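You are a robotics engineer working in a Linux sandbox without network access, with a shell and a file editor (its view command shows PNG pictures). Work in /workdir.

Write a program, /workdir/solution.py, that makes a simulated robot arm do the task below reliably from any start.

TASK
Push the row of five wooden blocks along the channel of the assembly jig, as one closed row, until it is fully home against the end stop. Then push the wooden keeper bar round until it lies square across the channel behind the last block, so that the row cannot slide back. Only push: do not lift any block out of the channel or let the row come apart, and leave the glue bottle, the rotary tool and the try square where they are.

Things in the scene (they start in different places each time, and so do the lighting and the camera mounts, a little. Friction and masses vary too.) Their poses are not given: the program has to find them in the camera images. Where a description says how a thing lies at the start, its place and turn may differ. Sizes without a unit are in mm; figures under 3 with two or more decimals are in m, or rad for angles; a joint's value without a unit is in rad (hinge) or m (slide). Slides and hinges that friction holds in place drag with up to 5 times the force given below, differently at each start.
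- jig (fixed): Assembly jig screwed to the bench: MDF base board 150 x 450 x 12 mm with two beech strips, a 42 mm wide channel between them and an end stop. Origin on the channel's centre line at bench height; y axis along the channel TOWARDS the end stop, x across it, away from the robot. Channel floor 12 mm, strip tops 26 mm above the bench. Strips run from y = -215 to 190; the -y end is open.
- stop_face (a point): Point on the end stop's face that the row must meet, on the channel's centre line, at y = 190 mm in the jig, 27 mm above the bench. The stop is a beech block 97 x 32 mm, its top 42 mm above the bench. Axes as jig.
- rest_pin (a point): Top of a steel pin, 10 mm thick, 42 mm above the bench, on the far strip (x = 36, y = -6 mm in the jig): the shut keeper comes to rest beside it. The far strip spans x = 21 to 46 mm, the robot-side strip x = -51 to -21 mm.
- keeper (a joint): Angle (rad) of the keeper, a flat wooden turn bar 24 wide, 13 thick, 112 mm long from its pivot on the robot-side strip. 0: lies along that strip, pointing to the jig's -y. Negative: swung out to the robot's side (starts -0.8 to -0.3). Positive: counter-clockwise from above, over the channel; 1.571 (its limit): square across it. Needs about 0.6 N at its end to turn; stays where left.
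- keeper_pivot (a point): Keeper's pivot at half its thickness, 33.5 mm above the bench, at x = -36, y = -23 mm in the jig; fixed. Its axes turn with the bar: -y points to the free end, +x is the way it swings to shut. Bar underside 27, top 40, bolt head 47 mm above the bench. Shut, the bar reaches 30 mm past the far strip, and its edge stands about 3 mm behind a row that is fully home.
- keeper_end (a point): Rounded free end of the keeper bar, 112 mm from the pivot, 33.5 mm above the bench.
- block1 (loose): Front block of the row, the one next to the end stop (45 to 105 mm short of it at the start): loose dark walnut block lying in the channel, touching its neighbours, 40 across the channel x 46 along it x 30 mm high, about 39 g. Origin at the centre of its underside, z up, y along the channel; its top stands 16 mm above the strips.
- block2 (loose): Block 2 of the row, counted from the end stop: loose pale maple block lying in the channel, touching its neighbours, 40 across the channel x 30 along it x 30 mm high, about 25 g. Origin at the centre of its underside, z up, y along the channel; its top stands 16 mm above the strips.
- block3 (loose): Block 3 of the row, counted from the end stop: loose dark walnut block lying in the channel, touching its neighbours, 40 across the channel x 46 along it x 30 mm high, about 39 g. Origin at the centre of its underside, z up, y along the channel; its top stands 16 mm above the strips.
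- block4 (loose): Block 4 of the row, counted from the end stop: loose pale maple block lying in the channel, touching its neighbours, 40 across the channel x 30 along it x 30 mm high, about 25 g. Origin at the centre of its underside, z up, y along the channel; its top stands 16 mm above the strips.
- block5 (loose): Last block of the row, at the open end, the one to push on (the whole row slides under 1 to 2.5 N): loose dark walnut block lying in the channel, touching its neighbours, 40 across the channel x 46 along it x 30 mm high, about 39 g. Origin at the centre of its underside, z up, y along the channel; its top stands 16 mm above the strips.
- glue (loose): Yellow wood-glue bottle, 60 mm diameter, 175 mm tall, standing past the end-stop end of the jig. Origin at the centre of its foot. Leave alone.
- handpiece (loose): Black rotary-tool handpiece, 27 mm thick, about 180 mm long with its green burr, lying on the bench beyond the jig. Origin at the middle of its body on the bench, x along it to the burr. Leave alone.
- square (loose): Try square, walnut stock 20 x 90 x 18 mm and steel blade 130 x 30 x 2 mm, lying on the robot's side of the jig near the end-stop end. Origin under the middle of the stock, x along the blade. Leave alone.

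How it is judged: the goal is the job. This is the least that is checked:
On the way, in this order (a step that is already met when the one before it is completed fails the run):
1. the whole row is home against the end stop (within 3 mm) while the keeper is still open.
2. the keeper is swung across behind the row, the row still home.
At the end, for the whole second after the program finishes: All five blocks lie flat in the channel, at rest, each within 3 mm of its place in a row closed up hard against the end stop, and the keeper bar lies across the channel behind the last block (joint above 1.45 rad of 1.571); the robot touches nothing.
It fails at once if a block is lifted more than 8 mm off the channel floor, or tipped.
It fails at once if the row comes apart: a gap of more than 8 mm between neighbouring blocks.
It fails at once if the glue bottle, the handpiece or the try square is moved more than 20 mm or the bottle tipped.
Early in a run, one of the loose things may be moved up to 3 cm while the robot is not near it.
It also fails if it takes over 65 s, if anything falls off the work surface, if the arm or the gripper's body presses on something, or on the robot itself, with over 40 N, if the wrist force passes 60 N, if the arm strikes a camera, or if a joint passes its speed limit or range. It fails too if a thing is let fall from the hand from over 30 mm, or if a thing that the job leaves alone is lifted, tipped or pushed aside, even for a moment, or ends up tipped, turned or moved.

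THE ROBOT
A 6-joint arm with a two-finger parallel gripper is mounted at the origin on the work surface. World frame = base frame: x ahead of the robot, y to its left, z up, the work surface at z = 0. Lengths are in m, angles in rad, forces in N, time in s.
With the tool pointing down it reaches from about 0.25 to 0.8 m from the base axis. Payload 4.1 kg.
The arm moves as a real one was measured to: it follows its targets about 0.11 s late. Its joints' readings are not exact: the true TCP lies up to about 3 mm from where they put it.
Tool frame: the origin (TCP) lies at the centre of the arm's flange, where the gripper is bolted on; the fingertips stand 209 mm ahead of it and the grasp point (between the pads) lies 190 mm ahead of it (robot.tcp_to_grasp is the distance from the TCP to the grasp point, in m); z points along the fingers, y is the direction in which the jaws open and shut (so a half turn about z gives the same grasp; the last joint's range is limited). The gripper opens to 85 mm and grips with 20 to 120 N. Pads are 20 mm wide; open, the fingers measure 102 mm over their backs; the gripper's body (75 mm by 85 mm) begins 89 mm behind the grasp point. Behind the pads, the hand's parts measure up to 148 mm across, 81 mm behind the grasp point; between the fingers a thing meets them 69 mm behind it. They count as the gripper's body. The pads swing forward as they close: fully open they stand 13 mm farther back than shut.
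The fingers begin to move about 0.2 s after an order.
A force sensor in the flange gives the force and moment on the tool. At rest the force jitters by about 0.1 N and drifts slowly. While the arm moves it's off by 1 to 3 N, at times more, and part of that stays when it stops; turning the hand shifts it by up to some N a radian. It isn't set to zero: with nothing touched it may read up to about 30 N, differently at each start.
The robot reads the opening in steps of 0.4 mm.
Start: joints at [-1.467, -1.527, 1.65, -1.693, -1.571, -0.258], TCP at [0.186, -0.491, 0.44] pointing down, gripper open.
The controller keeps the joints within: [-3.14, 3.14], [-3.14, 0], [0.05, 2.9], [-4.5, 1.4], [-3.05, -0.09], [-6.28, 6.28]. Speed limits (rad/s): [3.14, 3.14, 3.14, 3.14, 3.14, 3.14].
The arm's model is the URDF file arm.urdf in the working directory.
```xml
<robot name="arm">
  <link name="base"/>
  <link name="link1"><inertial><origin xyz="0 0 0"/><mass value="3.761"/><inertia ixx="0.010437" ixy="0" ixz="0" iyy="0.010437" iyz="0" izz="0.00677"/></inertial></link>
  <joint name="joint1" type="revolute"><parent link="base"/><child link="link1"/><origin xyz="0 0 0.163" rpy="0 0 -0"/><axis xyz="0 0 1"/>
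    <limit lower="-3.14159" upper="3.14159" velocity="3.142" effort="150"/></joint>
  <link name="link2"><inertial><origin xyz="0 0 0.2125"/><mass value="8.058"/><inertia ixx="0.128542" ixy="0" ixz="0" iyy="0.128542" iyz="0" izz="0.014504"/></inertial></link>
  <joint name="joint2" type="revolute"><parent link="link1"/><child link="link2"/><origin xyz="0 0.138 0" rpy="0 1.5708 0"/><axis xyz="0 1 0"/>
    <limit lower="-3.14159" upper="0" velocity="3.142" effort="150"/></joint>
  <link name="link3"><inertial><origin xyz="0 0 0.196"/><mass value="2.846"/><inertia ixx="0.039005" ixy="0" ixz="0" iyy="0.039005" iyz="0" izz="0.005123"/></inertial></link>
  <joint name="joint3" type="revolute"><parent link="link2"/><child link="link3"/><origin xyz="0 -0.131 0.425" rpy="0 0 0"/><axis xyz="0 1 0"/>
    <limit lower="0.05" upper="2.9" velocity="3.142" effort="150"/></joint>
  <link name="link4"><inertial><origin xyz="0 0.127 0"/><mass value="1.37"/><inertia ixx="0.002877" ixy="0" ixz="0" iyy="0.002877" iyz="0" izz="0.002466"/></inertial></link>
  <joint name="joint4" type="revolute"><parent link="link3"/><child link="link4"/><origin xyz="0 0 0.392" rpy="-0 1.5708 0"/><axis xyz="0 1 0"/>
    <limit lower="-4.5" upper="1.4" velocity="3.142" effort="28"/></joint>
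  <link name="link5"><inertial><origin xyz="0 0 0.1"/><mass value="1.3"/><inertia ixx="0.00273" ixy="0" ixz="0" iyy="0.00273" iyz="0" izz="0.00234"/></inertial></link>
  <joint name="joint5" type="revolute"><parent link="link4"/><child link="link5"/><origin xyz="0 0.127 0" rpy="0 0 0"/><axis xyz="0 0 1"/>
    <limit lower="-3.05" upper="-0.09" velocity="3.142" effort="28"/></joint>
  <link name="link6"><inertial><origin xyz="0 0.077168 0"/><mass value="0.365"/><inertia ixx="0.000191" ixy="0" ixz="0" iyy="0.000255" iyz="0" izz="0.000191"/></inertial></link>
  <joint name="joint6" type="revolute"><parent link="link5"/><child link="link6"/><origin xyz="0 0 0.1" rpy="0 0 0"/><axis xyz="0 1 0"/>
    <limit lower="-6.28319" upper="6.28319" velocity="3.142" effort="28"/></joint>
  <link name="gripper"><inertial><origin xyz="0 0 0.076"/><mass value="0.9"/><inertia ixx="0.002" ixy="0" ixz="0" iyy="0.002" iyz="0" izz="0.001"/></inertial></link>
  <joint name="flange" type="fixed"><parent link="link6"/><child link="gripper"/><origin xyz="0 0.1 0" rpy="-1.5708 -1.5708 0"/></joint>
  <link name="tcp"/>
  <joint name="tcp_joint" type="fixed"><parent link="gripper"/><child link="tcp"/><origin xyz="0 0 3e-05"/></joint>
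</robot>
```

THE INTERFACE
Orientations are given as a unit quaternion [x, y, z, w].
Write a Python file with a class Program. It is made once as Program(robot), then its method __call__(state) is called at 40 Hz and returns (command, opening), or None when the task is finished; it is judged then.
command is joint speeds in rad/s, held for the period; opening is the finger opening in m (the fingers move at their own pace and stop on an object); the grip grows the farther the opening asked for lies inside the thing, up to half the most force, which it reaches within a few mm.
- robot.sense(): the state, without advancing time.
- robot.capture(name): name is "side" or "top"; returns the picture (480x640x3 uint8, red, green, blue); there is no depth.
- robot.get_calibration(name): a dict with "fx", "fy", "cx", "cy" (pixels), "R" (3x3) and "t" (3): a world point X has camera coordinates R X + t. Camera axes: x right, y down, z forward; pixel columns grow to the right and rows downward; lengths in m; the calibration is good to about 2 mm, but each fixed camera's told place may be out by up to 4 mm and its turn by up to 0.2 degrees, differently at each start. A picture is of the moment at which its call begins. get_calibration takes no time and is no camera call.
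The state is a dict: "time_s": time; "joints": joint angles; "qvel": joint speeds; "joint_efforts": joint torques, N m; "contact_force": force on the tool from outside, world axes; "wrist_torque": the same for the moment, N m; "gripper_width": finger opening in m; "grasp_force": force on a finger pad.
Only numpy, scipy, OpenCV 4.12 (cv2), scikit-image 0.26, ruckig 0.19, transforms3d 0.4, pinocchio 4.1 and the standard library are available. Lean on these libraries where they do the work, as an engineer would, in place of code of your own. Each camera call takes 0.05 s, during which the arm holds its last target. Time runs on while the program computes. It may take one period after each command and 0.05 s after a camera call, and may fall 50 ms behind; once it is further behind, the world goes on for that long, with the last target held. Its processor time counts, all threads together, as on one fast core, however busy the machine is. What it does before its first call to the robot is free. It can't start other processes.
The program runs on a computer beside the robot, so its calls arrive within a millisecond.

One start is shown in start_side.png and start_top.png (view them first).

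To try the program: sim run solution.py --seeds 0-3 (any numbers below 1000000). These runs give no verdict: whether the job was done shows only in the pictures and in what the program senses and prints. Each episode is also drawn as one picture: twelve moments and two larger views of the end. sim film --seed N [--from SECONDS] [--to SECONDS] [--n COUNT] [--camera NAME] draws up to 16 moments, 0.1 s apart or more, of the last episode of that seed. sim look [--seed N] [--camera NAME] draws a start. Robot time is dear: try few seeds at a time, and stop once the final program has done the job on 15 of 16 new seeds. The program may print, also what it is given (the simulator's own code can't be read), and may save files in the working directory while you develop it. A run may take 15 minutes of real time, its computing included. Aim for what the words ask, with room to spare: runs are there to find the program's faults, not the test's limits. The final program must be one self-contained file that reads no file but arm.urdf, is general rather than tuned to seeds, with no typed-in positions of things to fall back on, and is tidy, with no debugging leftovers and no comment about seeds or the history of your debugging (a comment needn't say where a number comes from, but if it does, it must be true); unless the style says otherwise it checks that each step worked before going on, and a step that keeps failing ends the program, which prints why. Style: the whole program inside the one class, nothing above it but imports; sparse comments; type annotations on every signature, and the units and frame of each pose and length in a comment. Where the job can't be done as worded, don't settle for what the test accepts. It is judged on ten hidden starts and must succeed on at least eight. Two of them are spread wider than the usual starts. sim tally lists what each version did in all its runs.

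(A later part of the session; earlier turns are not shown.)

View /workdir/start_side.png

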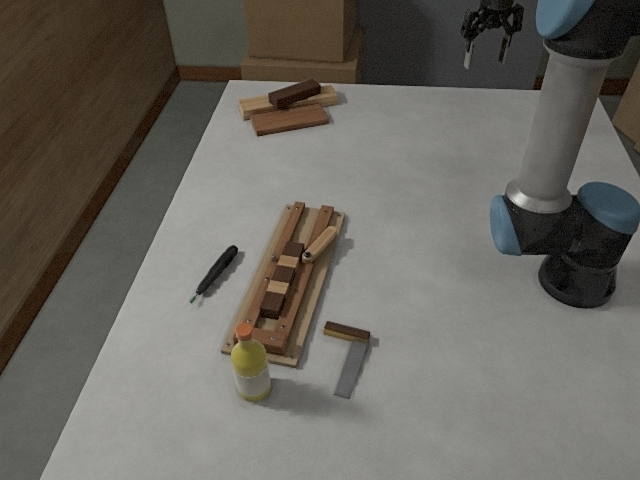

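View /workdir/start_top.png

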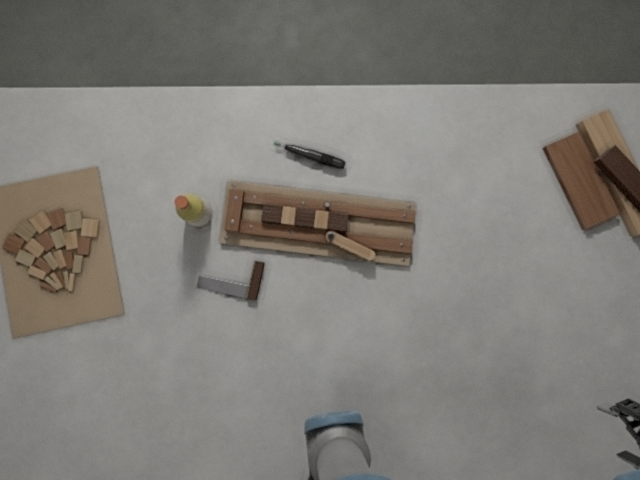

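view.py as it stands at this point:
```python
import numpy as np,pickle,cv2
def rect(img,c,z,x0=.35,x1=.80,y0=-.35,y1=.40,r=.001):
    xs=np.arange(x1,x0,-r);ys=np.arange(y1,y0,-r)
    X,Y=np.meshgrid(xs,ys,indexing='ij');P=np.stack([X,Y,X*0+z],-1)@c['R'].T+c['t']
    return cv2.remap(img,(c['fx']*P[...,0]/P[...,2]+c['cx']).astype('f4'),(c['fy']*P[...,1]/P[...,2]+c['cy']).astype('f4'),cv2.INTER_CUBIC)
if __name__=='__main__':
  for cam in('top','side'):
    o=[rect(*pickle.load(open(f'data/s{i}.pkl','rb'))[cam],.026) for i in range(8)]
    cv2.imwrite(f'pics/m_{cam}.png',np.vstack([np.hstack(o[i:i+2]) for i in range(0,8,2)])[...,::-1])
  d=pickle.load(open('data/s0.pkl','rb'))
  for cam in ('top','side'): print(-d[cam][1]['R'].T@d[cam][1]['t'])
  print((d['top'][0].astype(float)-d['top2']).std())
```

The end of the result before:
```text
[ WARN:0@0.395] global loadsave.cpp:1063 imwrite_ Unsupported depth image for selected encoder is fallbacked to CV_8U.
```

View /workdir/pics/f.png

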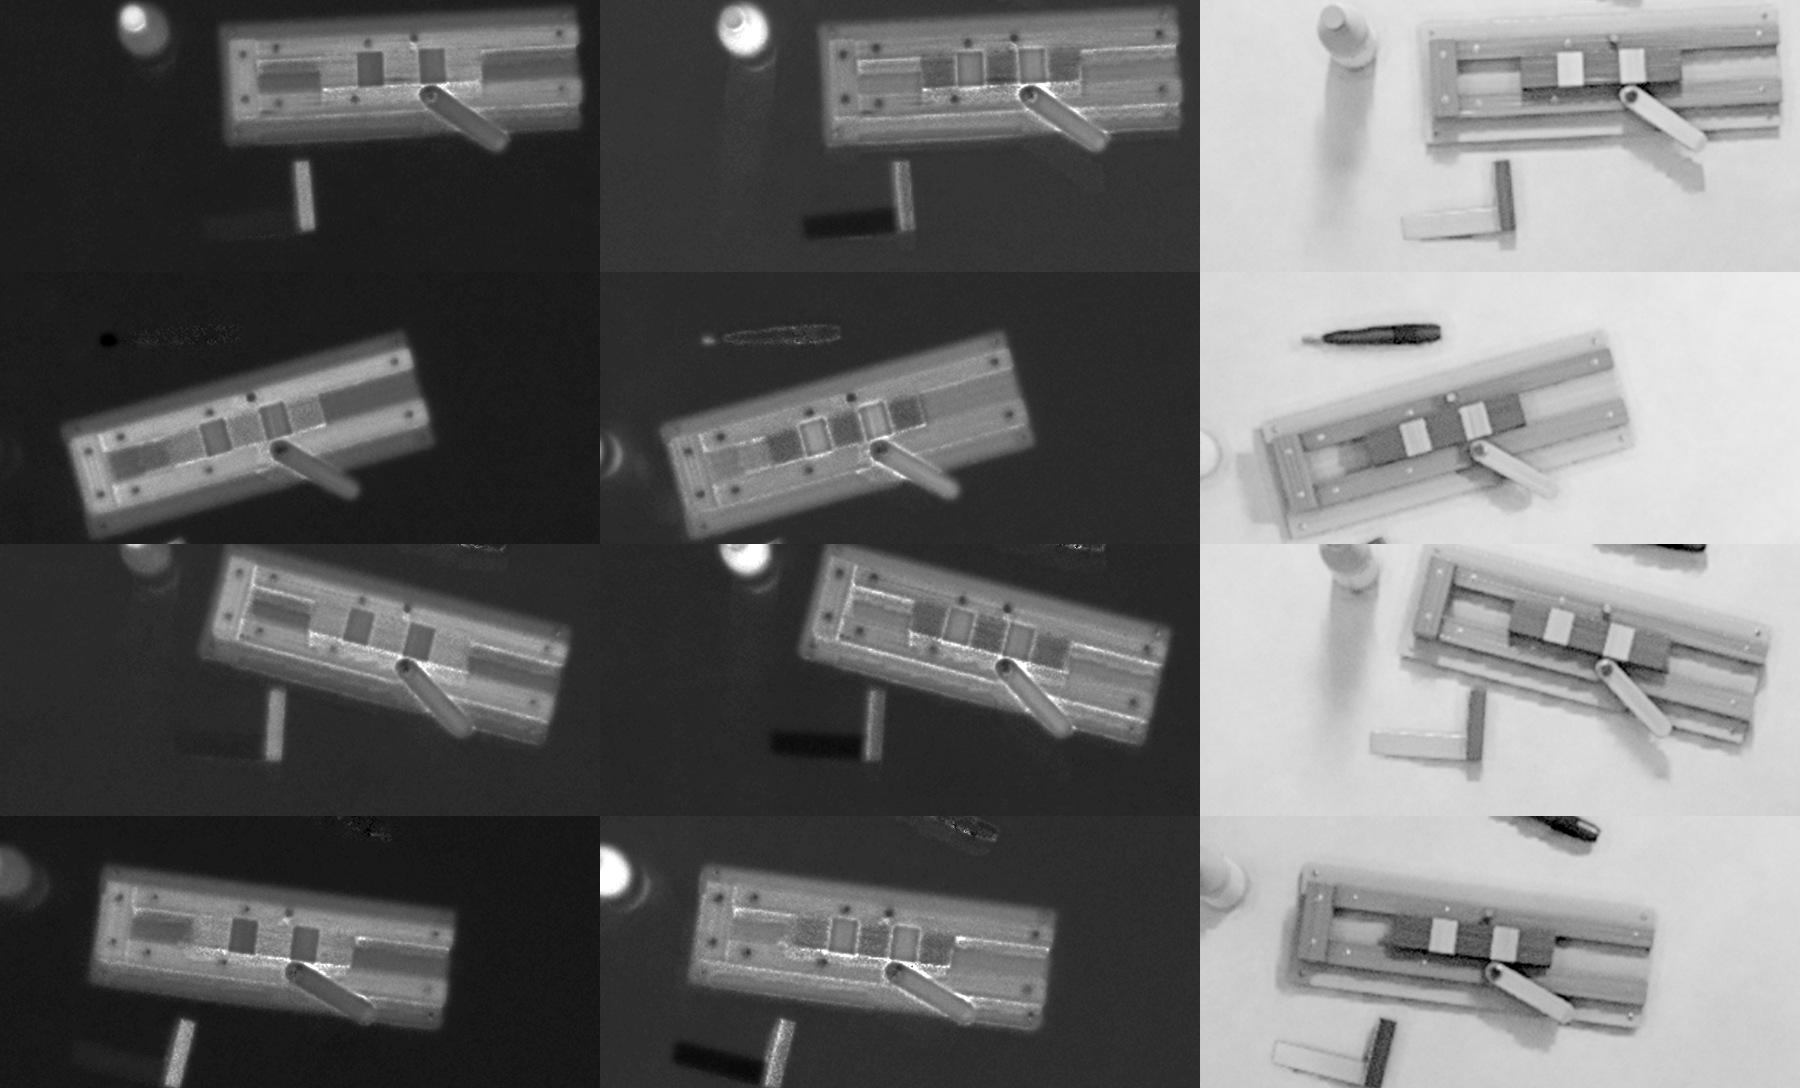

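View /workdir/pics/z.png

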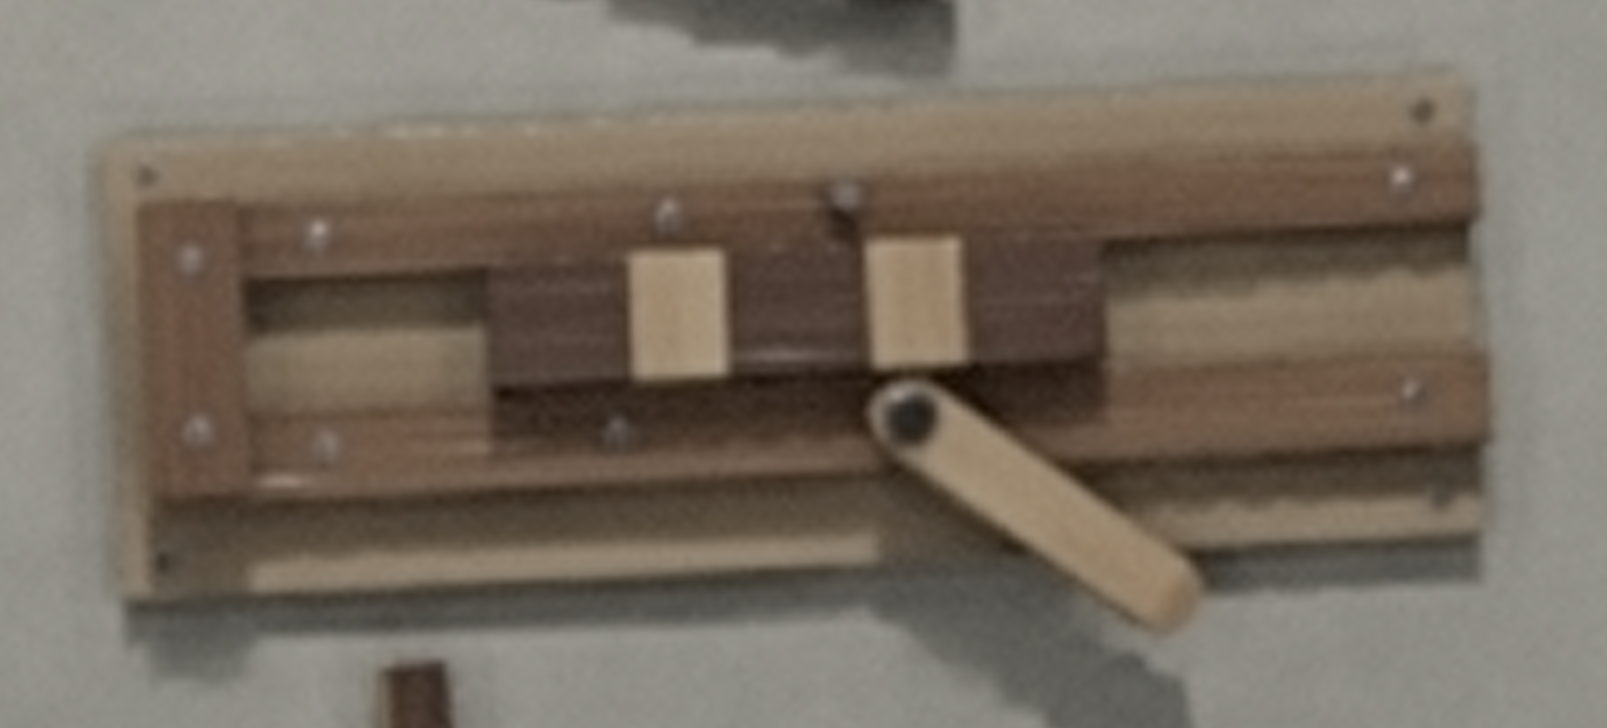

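```bash
cd /workdir; cat > per.py <<'E'
import numpy as np,pickle,cv2,time,glob
from scipy.optimize import minimize
from scipy.ndimage import map_coordinates
from view import rect
def feats(img):
    f=img.astype('f4')+4
    s=np.log(cv2.GaussianBlur(f,(0,0),1.0))
    return s[...,0]-s[...,1], np.log(f.mean(-1))
def toworld(pose,P):
    c,s=np.cos(pose[2]),np.sin(pose[2])
    return P@np.array([[c,s,0],[-s,c,0],[0,0,1]])+[pose[0],pose[1],0]
def sample(F,c,P):
    P=P@c['R'].T+c['t']
    return map_coordinates(F,[c['fy']*P[...,1]/P[...,2]+c['cy'],c['fx']*P[...,0]/P[...,2]+c['cx']],order=1,mode='nearest')
def model(x,y):
    z=np.zeros_like(x);red=np.zeros_like(x)
    for x0,x1,y0,y1,h,r in [(-.08,.07,-.215,.235,.012,.45),(-.051,-.021,-.215,.19,.026,1),(.021,.046,-.215,.19,.026,1),(-.051,.046,.19,.222,.042,1)]:
        m=(x>x0)&(x<x1)&(y>y0)&(y<y1);z[m]=h;red[m]=r
    return z,red
def coarse(red,c):
    r=.005
    X,Y=np.meshgrid(np.arange(.05,1.1,r),np.arange(-.7,.7,r),indexing='ij')
    plan=sample(red,c,np.stack([X,Y,X*0+.02],-1)).astype('f4')
    g=np.arange(-52,53)*r; U,V=np.meshgrid(g,g,indexing='ij')
    best=(-1,)
    for yaw in np.radians(np.arange(-88,89,4)):
        co,s=np.cos(yaw),np.sin(yaw)
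        t=model(co*U+s*V,-s*U+co*V)[1].astype('f4')
        _,v,_,(j,i)=cv2.minMaxLoc(cv2.matchTemplate(plan,t,cv2.TM_CCOEFF_NORMED))
        if v>best[0]: best=(v,np.array([X[i+52,0],Y[0,j+52],yaw]))
    return best
def fine(red,c,pose):
    x,y=np.meshgrid(np.arange(-.0995,.09,.002),np.arange(-.2345,.255,.003),indexing='ij')
    z,t=model(x,y)
    t=cv2.GaussianBlur(t,(0,0),sigmaX=1.0,sigmaY=1.5)
    P=np.stack([x,y,np.maximum(z,.012)],-1)
    keep=~((abs(x)<.03)&(y>-.14)&(y<.16))&~((x<-.021)&(y>-.145)&(y<0))
    P=P[keep];t=t[keep];t=(t-t.mean())/t.std()
    def cost(d):
        v=sample(red,c,toworld(pose+d*[1,1,5],P));return -(v@t)/len(t)/v.std()
    o=minimize(cost,np.zeros(3),method='Nelder-Mead',options=dict(initial_simplex=np.vstack([np.zeros(3),np.eye(3)*.004]),xatol=1e-4,fatol=1e-4))
    return -o.fun,pose+o.x*[1,1,5]
if __name__=='__main__':
  acc={}
  for i in range(8):
    d=pickle.load(open(f'data/s{i}.pkl','rb'))
    t0=time.process_time()
    red,lum=feats(d['top'][0]);v,p=coarse(red,d['top'][1]);t1=time.process_time()
    v2,p2=fine(red,d['top'][1],p);t2=time.process_time()
    v3,p3=fine(feats(d['side'][0])[0],d['side'][1],p2)
    print(i,np.round([v,v2,v3,t1-t0,t2-t1],2),p2.round(4),((p-p2)*1000).round(1),((p3-p2)*1000).round(1))
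    for cam,pp in(('top',p2),('side',p3)):
      for z in(.012,.026,.042):
        x,y=np.meshgrid(np.arange(.1,-.1,-.0005),np.arange(.25,-.25,-.0005),indexing='ij')
        W=toworld(pp,np.stack([x,y,x*0+z],-1))
        acc.setdefault((cam,z),[]).append(np.stack([sample(d[cam][0][...,k].astype('f4'),d[cam][1],W) for k in range(3)],-1))
  ims={}
  for k,v in acc.items():
    im=np.clip(np.mean(v,0)*1.5,0,255).astype('u1').copy()
    px=lambda x,y:(round((.25-y)*2000),round((.1-x)*2000))
    for x0,x1,y0,y1,h in [(-.08,.07,-.215,.235,.012),(-.051,-.021,-.215,.19,.026),(.021,.046,-.215,.19,.026),(-.051,.046,.19,.222,.042),(-.02,.02,-.008,.1,.042)]:
        if h==k[1]: cv2.rectangle(im,px(x0,y0),px(x1,y1),(0,255,0),1)
    if k[1]==.042: cv2.circle(im,px(-.036,-.023),24,(0,255,0));cv2.circle(im,px(.036,-.006),10,(0,255,0))
    ims[k]=im
  cv2.imwrite('pics/avg.png',np.hstack([np.vstack([ims[c,z] for z in(.012,.026,.042)]) for c in('top','side')])[...,::-1])
E
python per.py
```

View /workdir/pics/avg.png

```text
0 [0.91 0.96 0.91 0.2  0.2 ] [ 0.5585 -0.1133 -0.2903] [ 1.5  3.3 11. ] [-5.4  3.4 -0.2]
1 [0.94 0.98 0.85 0.08 0.2 ] [0.5256 0.0835 0.2689] [-0.6  1.5 10.4] [-1.   4.5 -5.9]
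2 [0.91 0.96 0.82 0.08 0.16] [ 0.5718 -0.0375 -0.2442] [ -1.8  -2.5 -35. ] [ 2.6  8.1 -2.1]
3 [0.91 0.96 0.88 0.08 0.24] [ 0.6332 -0.1115  0.0482] [ 1.8  1.5 21.6] [-1.9  1.   9.9]
4 [0.91 0.96 0.89 0.07 0.19] [ 0.6025 -0.093  -0.2545] [ -2.5  -2.  -24.7] [ 3.5  7.1 14.1]
5 [0.91 0.97 0.87 0.09 0.17] [ 0.5618  0.0507 -0.1326] [-1.8 -0.7 -7. ] [-1.6  1.5 30.1]
6 [0.94 0.97 0.92 0.09 0.14] [ 0.6744 -0.002  -0.0713] [0.6 2.  1.5] [ 1.2  2.2 -5.4]
7 [0.89 0.96 0.88 0.08 0.21] [ 0.6248  0.0282 -0.1614] [ 0.2  1.8 21.8] [ 4.7  7.3 -4.7]
```

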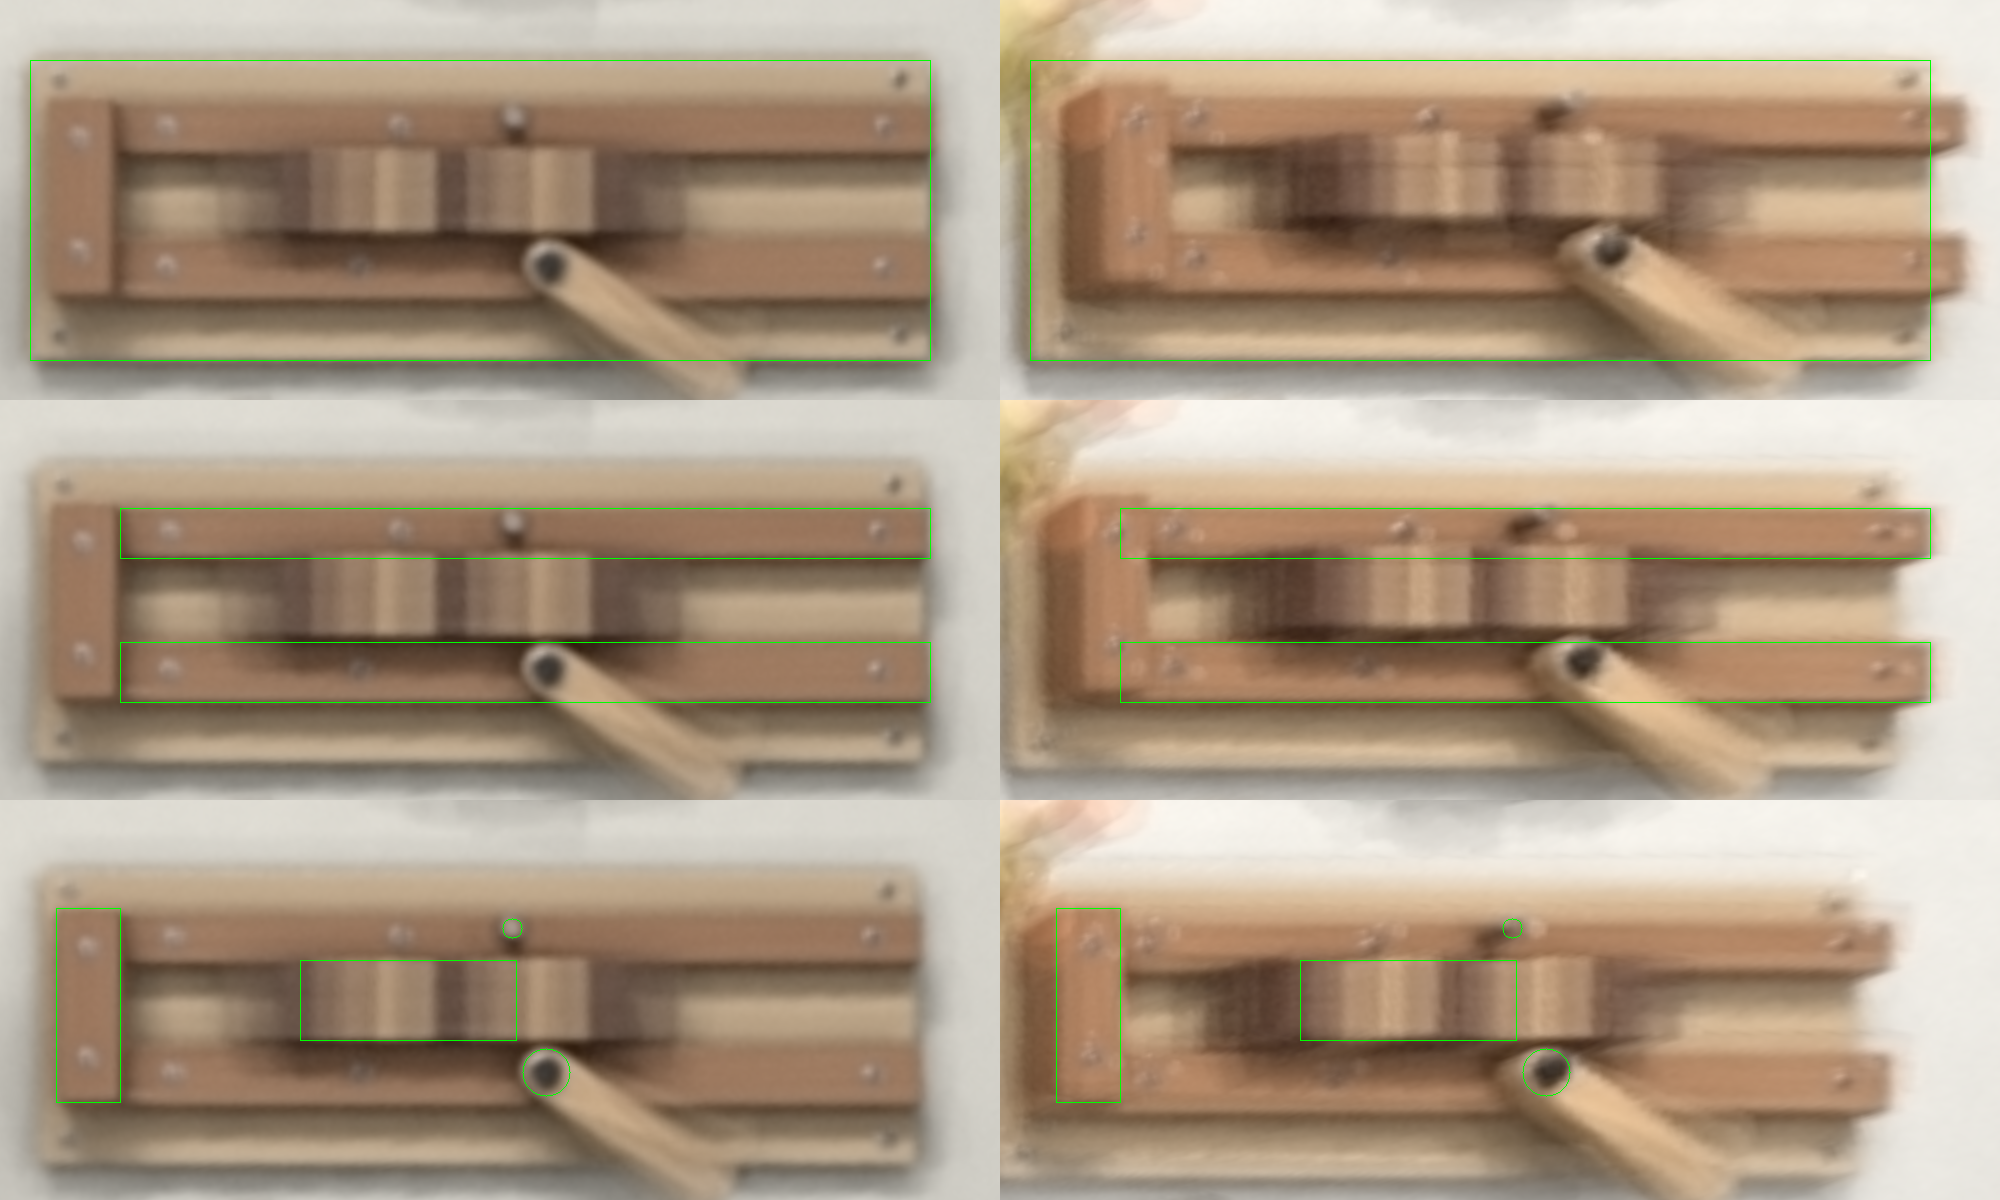

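```bash
cd /workdir; cat > solution.py <<'E'
from collections.abc import Callable, Generator
from typing import Any

import cv2
import numpy as np
import pinocchio as pin
from ruckig import InputParameter, Ruckig, Trajectory
from scipy.ndimage import map_coordinates
from scipy.optimize import minimize
from scipy.spatial.transform import Rotation


class Program:
    """Pushes the row home, then swings the keeper shut, with the side of the closed fingers.

    Lengths are in m, angles in rad, forces in N, times in s.
    A jig pose is (x, y, yaw) in the world frame.
    A tip pose is (x, y, z, heading) in the jig frame: the middle of the fingertips, pointing
    down, and the direction in which they push, counter-clockwise from the jig's +x.
    """

    class Failure(Exception):
        """The job cannot go on."""

    Steps = Generator[np.ndarray, None, Any]  # yields joint speeds, rad/s

    PERIOD = 0.025
    TRIES = 3
    LAST_START = 48.0  # s; a push begun later would not end in time

    # Jig frame, m: x from, x to, y from, y to, top z; then redness (bench 0, beech 1).
    JIG_PARTS = (
        (-0.079, 0.071, -0.215, 0.235, 0.012, 0.45),
        (-0.051, -0.021, -0.215, 0.190, 0.026, 1.0),
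        (0.021, 0.046, -0.215, 0.190, 0.026, 1.0),
        (-0.051, 0.046, 0.190, 0.222, 0.042, 1.0),
    )
    STOP_Y = 0.190  # m, jig frame
    BLOCK_LENGTHS = (0.046, 0.030, 0.046, 0.030, 0.046)  # m, from the stop; dark and pale in turn
    BLOCK_TOP = 0.042  # m above the bench
    PIVOT = (-0.036, -0.023)  # m, jig frame
    BAR_HALF_WIDTH = 0.012  # m
    BAR_TOP = 0.040  # m above the bench
    SHUT = np.pi / 2  # rad, keeper angle

    TIP_LENGTH = 0.209  # m, tool frame z
    PAD_HALF_WIDTH = 0.010  # m, tool frame x
    HOVER_Z = 0.075  # m above the bench, over everything on the jig
    ROW_Z = 0.020  # m above the bench: low in the channel, so that no block tips
    BAR_Z = 0.032  # m above the bench: over the strips, under the bar's top
    BAR_RADIUS = 0.082  # m from the pivot to where the bar is pushed
    SLACK = 0.012  # m, allowance for camera and arm error along a push

    PUSH_SPEED = 0.035  # m/s
    CREEP_SPEED = 0.006  # m/s
    SEAT_FORCE = 5.0  # N over the sliding force: a stop is reached
    SNAG_FORCE = 12.0  # N: something is in the way

    HOME_GAP = 0.0025  # m, largest seen gap that counts as home
    SHUT_ERROR = 0.06  # rad, largest seen error that counts as square

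    def __init__(self, robot: Any) -> None:
        self.model = pin.buildModelFromUrdf("arm.urdf")
        self.data = self.model.createData()
        self.tcp = self.model.getFrameId("tcp")
        self.robot = robot
        self.camera = robot.get_calibration("top")
        self.state = robot.sense()
        self.park = np.array(self.state["joints"])  # rad; out of the camera's way
        self.target = self.park.copy()  # rad, sum of the commands so far
        self.jig = np.zeros(3)  # jig pose, set by the first look
        self.tip = np.zeros(4)  # tip pose last commanded
        self.steps = self._run()

    def __call__(self, state: dict) -> tuple[np.ndarray, float] | None:
        self.state = state
        speeds = next(self.steps, None)
        return None if speeds is None else (speeds, 0.0)

    # The job

    def _run(self) -> Steps:
        try:
            self.jig = self._find_jig(self._picture())
            gap, angle = self._inspect()
            for _ in range(self.TRIES):
                if angle > 0.0:
                    raise self.Failure("the keeper is in the way of the row")
                yield from self._attempt(self._push_row(gap))
                gap, angle = self._inspect()
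                if gap < self.HOME_GAP:
                    break
            else:
                raise self.Failure(f"the row stays {gap * 1000:.1f} mm short of the stop")
            for _ in range(self.TRIES):
                yield from self._attempt(self._push_keeper(angle))
                gap, angle = self._inspect()
                if angle > self.SHUT - self.SHUT_ERROR:
                    break
            else:
                raise self.Failure(f"the keeper stays at {angle:.2f} rad")
            if gap >= self.HOME_GAP:
                raise self.Failure(f"the row has slid {gap * 1000:.1f} mm back from the stop")
            print("Done: the row is home and the keeper is shut.")
        except self.Failure as reason:
            print(f"Stopped: {reason}.")

    def _attempt(self, push: Steps) -> Steps:
        """Makes one push, then lifts the hand and parks it."""
        if self.state["time_s"] > self.LAST_START:
            raise self.Failure("no time is left for another push")
        trouble = yield from push
        if trouble:
            print(f"Push not finished: {trouble}.")
        yield from self._line(np.array([*self.tip[:2], self.HOVER_Z, self.tip[3]]), 0.12)
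        yield from self._transit(self.park)

    def _push_row(self, gap: float) -> Steps:
        """gap: m from the row to the stop. Returns what went wrong, if anything."""
        home = self.STOP_Y - sum(self.BLOCK_LENGTHS) - self.PAD_HALF_WIDTH

        def path(y: float) -> np.ndarray:
            return np.array([0.0, y, self.ROW_Z, np.pi / 2])

        # The run-up leaves room for a row that is shifted after the look.
        return (yield from self._push(path, home - gap - 0.030 - self.SLACK, home))

    def _push_keeper(self, angle: float) -> Steps:
        """angle: rad, of the keeper. Returns what went wrong, if anything."""
        radius = self.BAR_RADIUS
        behind = self.BAR_HALF_WIDTH + self.PAD_HALF_WIDTH

        def path(arc: float) -> np.ndarray:
            turn = arc / radius
            point = self._place((*self.PIVOT, turn), np.array([-behind, -radius, self.BAR_Z]))
            return np.append(point, turn)

        return (yield from self._push(path, angle * radius - 1.5 * self.SLACK, self.SHUT * radius))

    def _push(self, path: Callable[[float], np.ndarray], start: float, stop: float) -> Steps:
        """Pushes along path (m along it -> tip pose) from start until a stop is felt near stop."""
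        self.tip = path(start)
        self.tip[2] = self.HOVER_Z
        yield from self._transit(self._joints_for(self.tip))
        if self.state["gripper_width"] > 0.003:
            return "the fingers are not shut"
        if (yield from self._line(path(start), 0.03, self.SNAG_FORCE)):
            return "the fingers met something on the way down"

        near = stop - self.SLACK
        trouble = None
        reached, felt = yield from self._follow(path, start, near, self.PUSH_SPEED, self.SNAG_FORCE)
        if felt:
            trouble = "the fingers met something before the stop"
        else:
            reached, felt = yield from self._follow(
                path, near, stop + self.SLACK, self.CREEP_SPEED, self.SEAT_FORCE)
            if not felt:
                trouble = "no stop was felt"
        # Back off before rising, so that the pads drag nothing upwards.
        yield from self._follow(path, reached, max(start, reached - self.SLACK), self.PUSH_SPEED)
        yield from self._wait(0.15)
        return trouble

    # Motion

    def _wait(self, seconds: float) -> Steps:
        for _ in range(round(seconds / self.PERIOD)):
            yield np.zeros(6)

    def _step_to(self, joints: np.ndarray) -> np.ndarray:
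        speeds = np.clip((joints - self.target) / self.PERIOD, -2.0, 2.0)
        self.target = self.target + speeds * self.PERIOD
        return speeds

    def _profile(self, start: np.ndarray, end: np.ndarray, speed: float, ramp: float) -> np.ndarray:
        """Jerk-limited rest-to-rest positions, one a period; ramp: s to reach the speed."""
        count = len(start)
        request = InputParameter(count)
        request.current_position = list(start)
        request.target_position = list(end)
        request.max_velocity = [speed] * count
        request.max_acceleration = [2 * speed / ramp] * count
        request.max_jerk = [4 * speed / ramp**2] * count
        trajectory = Trajectory(count)
        Ruckig(count).calculate(request, trajectory)
        times = np.arange(1, trajectory.duration / self.PERIOD + 1) * self.PERIOD
        return np.array([trajectory.at_time(t)[0] for t in times])

    def _transit(self, joints: np.ndarray) -> Steps:
        """Moves through free space, all joints in step, and comes to rest."""
        start, way = self.target, joints - self.target
        span = max(np.abs(way).max(), 1e-6)
        for (done,) in self._profile(np.zeros(1), np.array([span]), 1.3, 0.7):
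            yield self._step_to(start + way * done / span)
        yield from self._wait(0.4)
        if np.abs(self.state["joints"] - joints).max() > 0.02:
            raise self.Failure("the arm did not reach its target")

    def _follow(self, path: Callable[[float], np.ndarray], start: float, end: float,
                speed: float, force_limit: float = np.inf) -> Steps:
        """Moves along path (m along it -> tip pose) at speed (m/s), until the force has changed
        by force_limit. Returns (m along the path, whether the force ended the move)."""
        zero = np.array(self.state["contact_force"])
        reached = start
        for (along,) in self._profile(np.array([start]), np.array([end]), speed, 0.3):
            if np.linalg.norm(self.state["contact_force"] - zero) > force_limit:
                return reached, True
            reached, self.tip = along, path(along)
            yield self._step_to(self._joints_for(self.tip))
        return reached, False

    def _line(self, goal: np.ndarray, speed: float, force_limit: float = np.inf) -> Steps:
        """Moves straight to the tip pose goal. Returns whether the force ended the move."""
        start, way = self.tip, goal - self.tip
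        length = max(np.linalg.norm(way[:3]), 1e-6)
        _, felt = yield from self._follow(
            lambda along: start + way * along / length, 0.0, length, speed, force_limit)
        return felt

    def _joints_for(self, tip: np.ndarray) -> np.ndarray:
        """Joint angles, near the present ones, for a tip pose. The tool's x is the heading."""
        rotation = Rotation.from_euler("xz", [np.pi, self.jig[2] + tip[3]]).as_matrix()
        goal = pin.SE3(rotation, self._place(self.jig, tip[:3]) + [0.0, 0.0, self.TIP_LENGTH])
        joints = self.target.copy()
        for _ in range(100):
            jacobian = pin.computeFrameJacobian(
                self.model, self.data, joints, self.tcp, pin.LOCAL_WORLD_ALIGNED)
            now = pin.updateFramePlacement(self.model, self.data, self.tcp)
            error = np.append(goal.translation - now.translation,
                              pin.log3(goal.rotation @ now.rotation.T))
            if np.linalg.norm(error) < 1e-6:
                if np.all((joints > self.model.lowerPositionLimit)
                          & (joints < self.model.upperPositionLimit)):
                    return joints
                break
            step = np.linalg.lstsq(jacobian, error, rcond=None)[0]
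            joints += step / max(1.0, np.abs(step).max() / 0.2)
        raise self.Failure("the jig is out of reach")

    # Vision

    @staticmethod
    def _place(frame: Any, points: np.ndarray) -> np.ndarray:
        """Takes points (m) from a frame at (x, y, yaw) into that frame's parent."""
        cos, sin = np.cos(frame[2]), np.sin(frame[2])
        turn = np.array([[cos, sin, 0.0], [-sin, cos, 0.0], [0.0, 0.0, 1.0]])
        return points @ turn + [frame[0], frame[1], 0.0]

    @staticmethod
    def _grid(xs: np.ndarray, ys: np.ndarray, z: float) -> np.ndarray:
        x, y = np.meshgrid(xs, ys, indexing="ij")
        return np.stack([x, y, np.full_like(x, z)], axis=-1)

    def _picture(self) -> np.ndarray:
        return np.mean([self.robot.capture("top") for _ in range(2)], axis=0, dtype=np.float32)

    def _sample(self, image: np.ndarray, points: np.ndarray) -> np.ndarray:
        """Values of a one-channel image at world points (m)."""
        camera = self.camera
        x, y, z = np.moveaxis(points @ np.transpose(camera["R"]) + camera["t"], -1, 0)
        pixels = [camera["fy"] * y / z + camera["cy"], camera["fx"] * x / z + camera["cx"]]
        return map_coordinates(image, pixels, order=1, mode="nearest")

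    def _jig_model(self, points: np.ndarray) -> tuple[np.ndarray, np.ndarray]:
        """Height (m) and redness of the bare jig at points in the jig frame (m)."""
        x, y = points[..., 0], points[..., 1]
        height = np.full_like(x, self.JIG_PARTS[0][4])
        redness = np.zeros(x.shape, np.float32)
        for x0, x1, y0, y1, top, red in self.JIG_PARTS:
            inside = (x > x0) & (x < x1) & (y > y0) & (y < y1)
            height[inside], redness[inside] = top, red
        return height, redness

    def _find_jig(self, picture: np.ndarray) -> np.ndarray:
        """Jig pose, from the ratio of red to green, which shadows hardly change."""
        logs = np.log(cv2.GaussianBlur(picture, (0, 0), 1.0) + 4.0)
        redness = logs[..., 0] - logs[..., 1]

        cell, half = 0.005, 52  # m; cells from the template's middle to its edge
        bench = self._grid(np.arange(0.0, 1.1, cell), np.arange(-0.8, 0.8, cell), 0.02)  # m, world
        plan = self._sample(redness, bench)
        offsets = np.arange(-half, half + 1) * cell
        patch = self._grid(offsets, offsets, 0.0)
        matches = []
        for yaw in np.radians(np.arange(-88, 89, 4)):
            template = self._jig_model(self._place((0.0, 0.0, -yaw), patch))[1]
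            _, score, _, (j, i) = cv2.minMaxLoc(
                cv2.matchTemplate(plan, template, cv2.TM_CCOEFF_NORMED))
            matches.append((score, *bench[i + half, j + half, :2], yaw))
        rough = np.array(max(matches)[1:])

        points = self._grid(np.arange(-0.0995, 0.09, 0.002), np.arange(-0.2345, 0.255, 0.003), 0.0)
        points[..., 2], expected = self._jig_model(points)
        expected = cv2.GaussianBlur(expected, (0, 0), sigmaX=1.0, sigmaY=1.5)
        x, y = points[..., 0], points[..., 1]  # m, jig frame
        row = (np.abs(x) < 0.03) & (y > -0.14) & (y < 0.16)
        keeper = (x < -0.021) & (y > -0.145) & (y < 0.0)
        points, expected = points[~(row | keeper)], expected[~(row | keeper)]

        def mismatch(pose: np.ndarray) -> float:
            return -np.corrcoef(self._sample(redness, self._place(pose, points)), expected)[0, 1]

        simplex = rough + np.vstack([np.zeros(3), np.diag([0.004, 0.004, 0.02])])
        fit = minimize(mismatch, rough, method="Nelder-Mead",
                       options={"initial_simplex": simplex, "xatol": 2e-4})
        if not fit.fun < -0.8:
            raise self.Failure("the jig was not found")
        return fit.x

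    def _inspect(self) -> tuple[float, float]:
        """The gap from the row to the stop (m) and the keeper's angle (rad)."""
        picture = self._picture()
        paleness = picture[..., 0] + picture[..., 1] - picture[..., 2]
        return self._row_gap(paleness), self._keeper_angle(paleness)

    def _row_gap(self, paleness: np.ndarray) -> float:
        """Slides the row's dark and pale pattern along the channel; returns the gap, m."""
        cell = 0.00025  # m
        depths = np.arange(-0.010, 0.410, cell)  # m back from the stop, jig frame -y
        strip = self._grid(np.linspace(-0.013, 0.013, 9), self.STOP_Y - depths, self.BLOCK_TOP)
        profile = self._sample(paleness, self._place(self.jig, strip)).mean(axis=0)
        joints = np.cumsum(self.BLOCK_LENGTHS)
        pattern = (np.searchsorted(joints, np.arange(0.0, joints[-1], cell)) % 2).astype(np.float32)
        scores = cv2.matchTemplate(profile[None], pattern[None], cv2.TM_CCOEFF_NORMED)[0]
        if scores.max() < 0.7:
            raise self.Failure("the row was not found")
        return float(depths[scores.argmax()])

    def _keeper_angle(self, paleness: np.ndarray) -> float:
        """The angle (rad) at which a bar about the pivot stands out most from both its flanks."""
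        # m, keeper frame: two lines on each flank and four on the bar
        across = np.array([-0.017, -0.014, -0.010, -0.004, 0.004, 0.010, 0.014, 0.017])
        bar = self._grid(across, -np.arange(0.020, 0.100, 0.002), self.BAR_TOP)
        angles = np.arange(-1.4, 1.75, 0.005)
        points = np.array([self._place((*self.PIVOT, angle), bar) for angle in angles])
        lines = np.log(self._sample(paleness, self._place(self.jig, points)).clip(10.0)).mean(axis=2)
        flanks = np.stack([lines[:, :2].mean(axis=1), lines[:, 6:].mean(axis=1)])
        contrast = lines[:, 2:6].mean(axis=1) - flanks
        scores = contrast.mean(axis=0) + contrast.min(axis=0)
        if scores.max() < 0.15:
            raise self.Failure("the keeper was not found")
        return float(angles[scores.argmax()])
E
cat > off.py <<'E'
import pickle,numpy as np,cv2,time,glob,sys
from solution import Program
class R:
    def __init__(s,d): s.d=d
    def get_calibration(s,n): return s.d[n][1]
    def capture(s,n): return s.d[n][0]
    def sense(s): return s.d['st']
o=[]
for i in range(8):
    d=pickle.load(open(f'data/s{i}.pkl','rb'));p=Program(R(d));t=time.process_time()
    p.jig=p._find_jig(p._picture());g,a=p._inspect();print(i,p.jig.round(4),g,a,time.process_time()-t)
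    for tip in ([0,-.16,.075,np.pi/2],[-.13,-.06,.075,-1.0],[0.05,-.045,.032,np.pi/2]): print('   ',p._joints_for(np.array(tip)).round(2))
    W=p._place(p.jig,p._grid(np.arange(.08,-.15,-.001),np.arange(.25,-.25,-.001),.041))
    im=np.stack([p._sample(d['top'][0][...,k],W) for k in range(3)],-1).copy()
    px=lambda q:(round((.25-q[1])*1000),round((.08-q[0])*1000))
    cv2.rectangle(im,px((-.02,.19-g)),px((.02,-.008-g)),(0,255,0))
    cv2.polylines(im,[np.array([px(q) for q in p._place((*p.PIVOT,a),np.array([[-.012,0,0],[.012,0,0],[.012,-.112,0],[-.012,-.112,0]]))])],True,(0,255,0))
    o.append(im)
cv2.imwrite('pics/off.png',np.vstack([np.hstack(o[i:i+2]) for i in range(0,8,2)])[...,::-1])
E
python off.py
```

View /workdir/pics/off.png

```text
0 [ 0.5578 -0.1131 -0.2899] 0.04900000000000005 -0.550000000000018 2.7449637200000003
    [-0.71 -1.29  1.79 -2.07 -1.57 -1.99]
    [-0.62 -1.62  2.16 -2.12 -1.57  0.67]
    [-0.5  -1.16  1.72 -2.14 -1.57 -1.78]
1 [0.525  0.0834 0.2695] 0.08125000000000009 -0.7500000000000138 0.9365804490000009
    [-0.36 -1.3   1.81 -2.07 -1.57 -2.2 ]
    [-0.35 -1.67  2.21 -2.11 -1.57  0.38]
    [-0.14 -1.22  1.81 -2.17 -1.57 -1.98]
2 [ 0.571  -0.0373 -0.2437] 0.06100000000000006 -0.5150000000000188 0.24422642999999944
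    [-0.59 -1.32  1.82 -2.08 -1.57 -1.91]
    [-0.46 -1.62  2.17 -2.12 -1.57  0.78]
    [-0.37 -1.16  1.73 -2.14 -1.57 -1.7 ]
3 [ 0.6325 -0.1115  0.0493] 0.07875000000000008 -0.6300000000000163 0.5287321069999997
    [-0.59 -1.03  1.41 -1.95 -1.57 -2.21]
    [-0.59 -1.38  1.91 -2.1  -1.57  0.36]
    [-0.41 -0.98  1.44 -2.03 -1.57 -2.03]
4 [ 0.6019 -0.0928 -0.2537] 0.08175000000000009 -0.5450000000000181 0.3763087340000002
    [-0.64 -1.21  1.68 -2.04 -1.57 -1.95]
    [-0.54 -1.52  2.07 -2.12 -1.57  0.72]
    [-0.43 -1.07  1.6  -2.09 -1.57 -1.75]
5 [ 0.561   0.0508 -0.1314] 0.08350000000000009 -0.365000000000022 0.6747211810000007
    [-0.44 -1.35  1.87 -2.09 -1.57 -1.88]
    [-0.3  -1.65  2.19 -2.11 -1.57  0.83]
    [-0.22 -1.18  1.76 -2.15 -1.57 -1.66]
6 [ 0.6736 -0.002  -0.0705] 0.06600000000000007 -0.30500000000002325 0.3278514129999994
    [-0.44 -1.06  1.46 -1.96 -1.57 -1.94]
    [-0.35 -1.37  1.89 -2.09 -1.57  0.72]
    [-0.26 -0.93  1.36 -2.   -1.57 -1.76]
7 [ 0.6241  0.0283 -0.1603] 0.05225000000000005 -0.600000000000017 1.3421228860000003
    [-0.43 -1.22  1.68 -2.04 -1.57 -1.84]
    [-0.3  -1.5   2.04 -2.11 -1.57  0.86]
    [-0.24 -1.05  1.56 -2.08 -1.57 -1.65]
```

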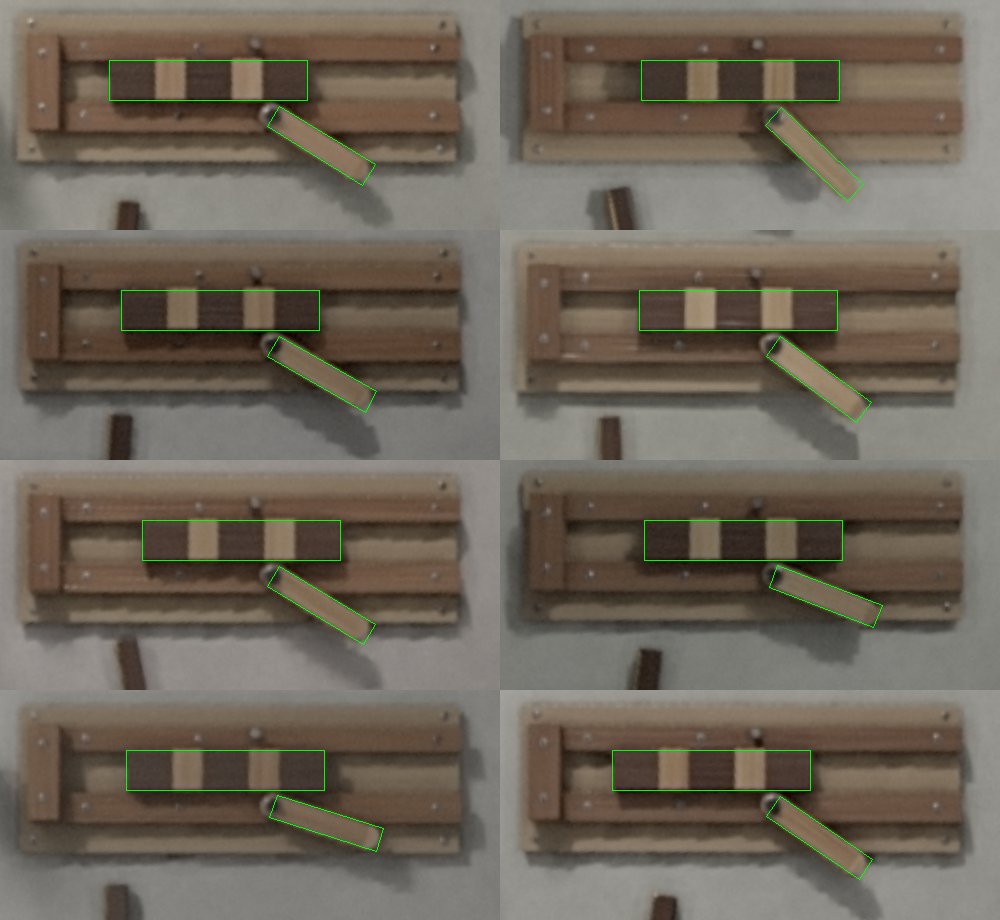

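```bash
cd /workdir; cat > devtail.py <<'E'

import pickle
Base = Program
class Program(Base):
    def __init__(s, robot):
        super().__init__(robot); s.log=[]; s.pics=[]
    def _picture(s):
        p=super()._picture(); s.pics.append(p.astype('u1')); return p
    def _inspect(s):
        r=super()._inspect(); print('look t=%.1f gap %.2f mm angle %.3f'%(s.robot.sense()['time_s'],r[0]*1000,r[1])); return r
    def _follow(s,path,start,end,speed,force_limit=np.inf):
        z=np.array(s.state['contact_force']);n=len(s.log)
        r=yield from super()._follow(path,start,end,speed,force_limit)
        if force_limit<99:
            f=[np.linalg.norm(l[13:16]-z) for l in s.log[n:]]
            print('  move t=%.1f %.1f->%.1f reached %.1f felt %s maxF %.1f'%(s.state['time_s'],start*1e3,end*1e3,r[0]*1e3,r[1],max(f)))
        return r
    def __call__(s, st):
        s.log.append(np.r_[st['time_s'],st['joints'],s.target,st['contact_force'],s.tip,st['gripper_width']])
        r=super().__call__(st)
        if r is None:
            k='%.4f_%.4f'%(s.jig[0],s.jig[1]); print('jig',s.jig.round(4))
            pickle.dump(dict(log=np.array(s.log),jig=s.jig,pics=s.pics,cam=s.camera),open(f'/workdir/data/r_{k}.pkl','wb'))
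        return r
E
cat solution.py devtail.py > dev.py; sim run dev.py --seeds 0; ls pics data
```

```text
seed 0: ran (37.96 s, 0.38 s of it while the program computed)
  peaks (forces smoothed over 0.04 s; joint_speed as a share of its limit): {'wrist_N': 6.86, 'joint_speed': 0.41}
  printed:
    look t=0.4 gap 49.00 mm angle -0.555
      move t=4.9 0.0->55.0 reached 55.0 felt False maxF 1.8
      move t=7.5 -109.0->-30.0 reached -30.0 felt False maxF 2.1
      move t=9.9 -30.0->-6.0 reached -16.5 felt True maxF 5.2
    look t=13.8 gap -1.50 mm angle -0.545
      move t=17.4 0.0->43.0 reached 43.0 felt False maxF 2.1
      move t=20.8 -62.7->116.8 reached 51.1 felt True maxF 12.0
    Push not finished: the fingers met something before the stop.
    look t=24.3 gap -1.50 mm angle 0.675
      move t=27.8 0.0->43.0 reached 43.0 felt False maxF 2.1
      move t=30.4 37.3->116.8 reached 116.8 felt False maxF 8.8
      move t=32.9 116.8->140.8 reached 130.8 felt True maxF 5.4
    look t=36.7 gap -1.50 mm angle 1.600
    Done: the row is home and the keeper is shut.
    jig [ 0.5578 -0.1131 -0.2894]
seed 0 drawn, picture: /workdir/pics/film_9_0.png
1 run
data:
r_0.5578_-0.1131.pkl
s0.pkl
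s1.pkl
s2.pkl
s3.pkl
s4.pkl
s5.pkl
s6.pkl
s7.pkl

pics:
avg.png
f.png
film_9_0.png
look_1.png
m_side.png
m_top.png
off.png
z.png
```

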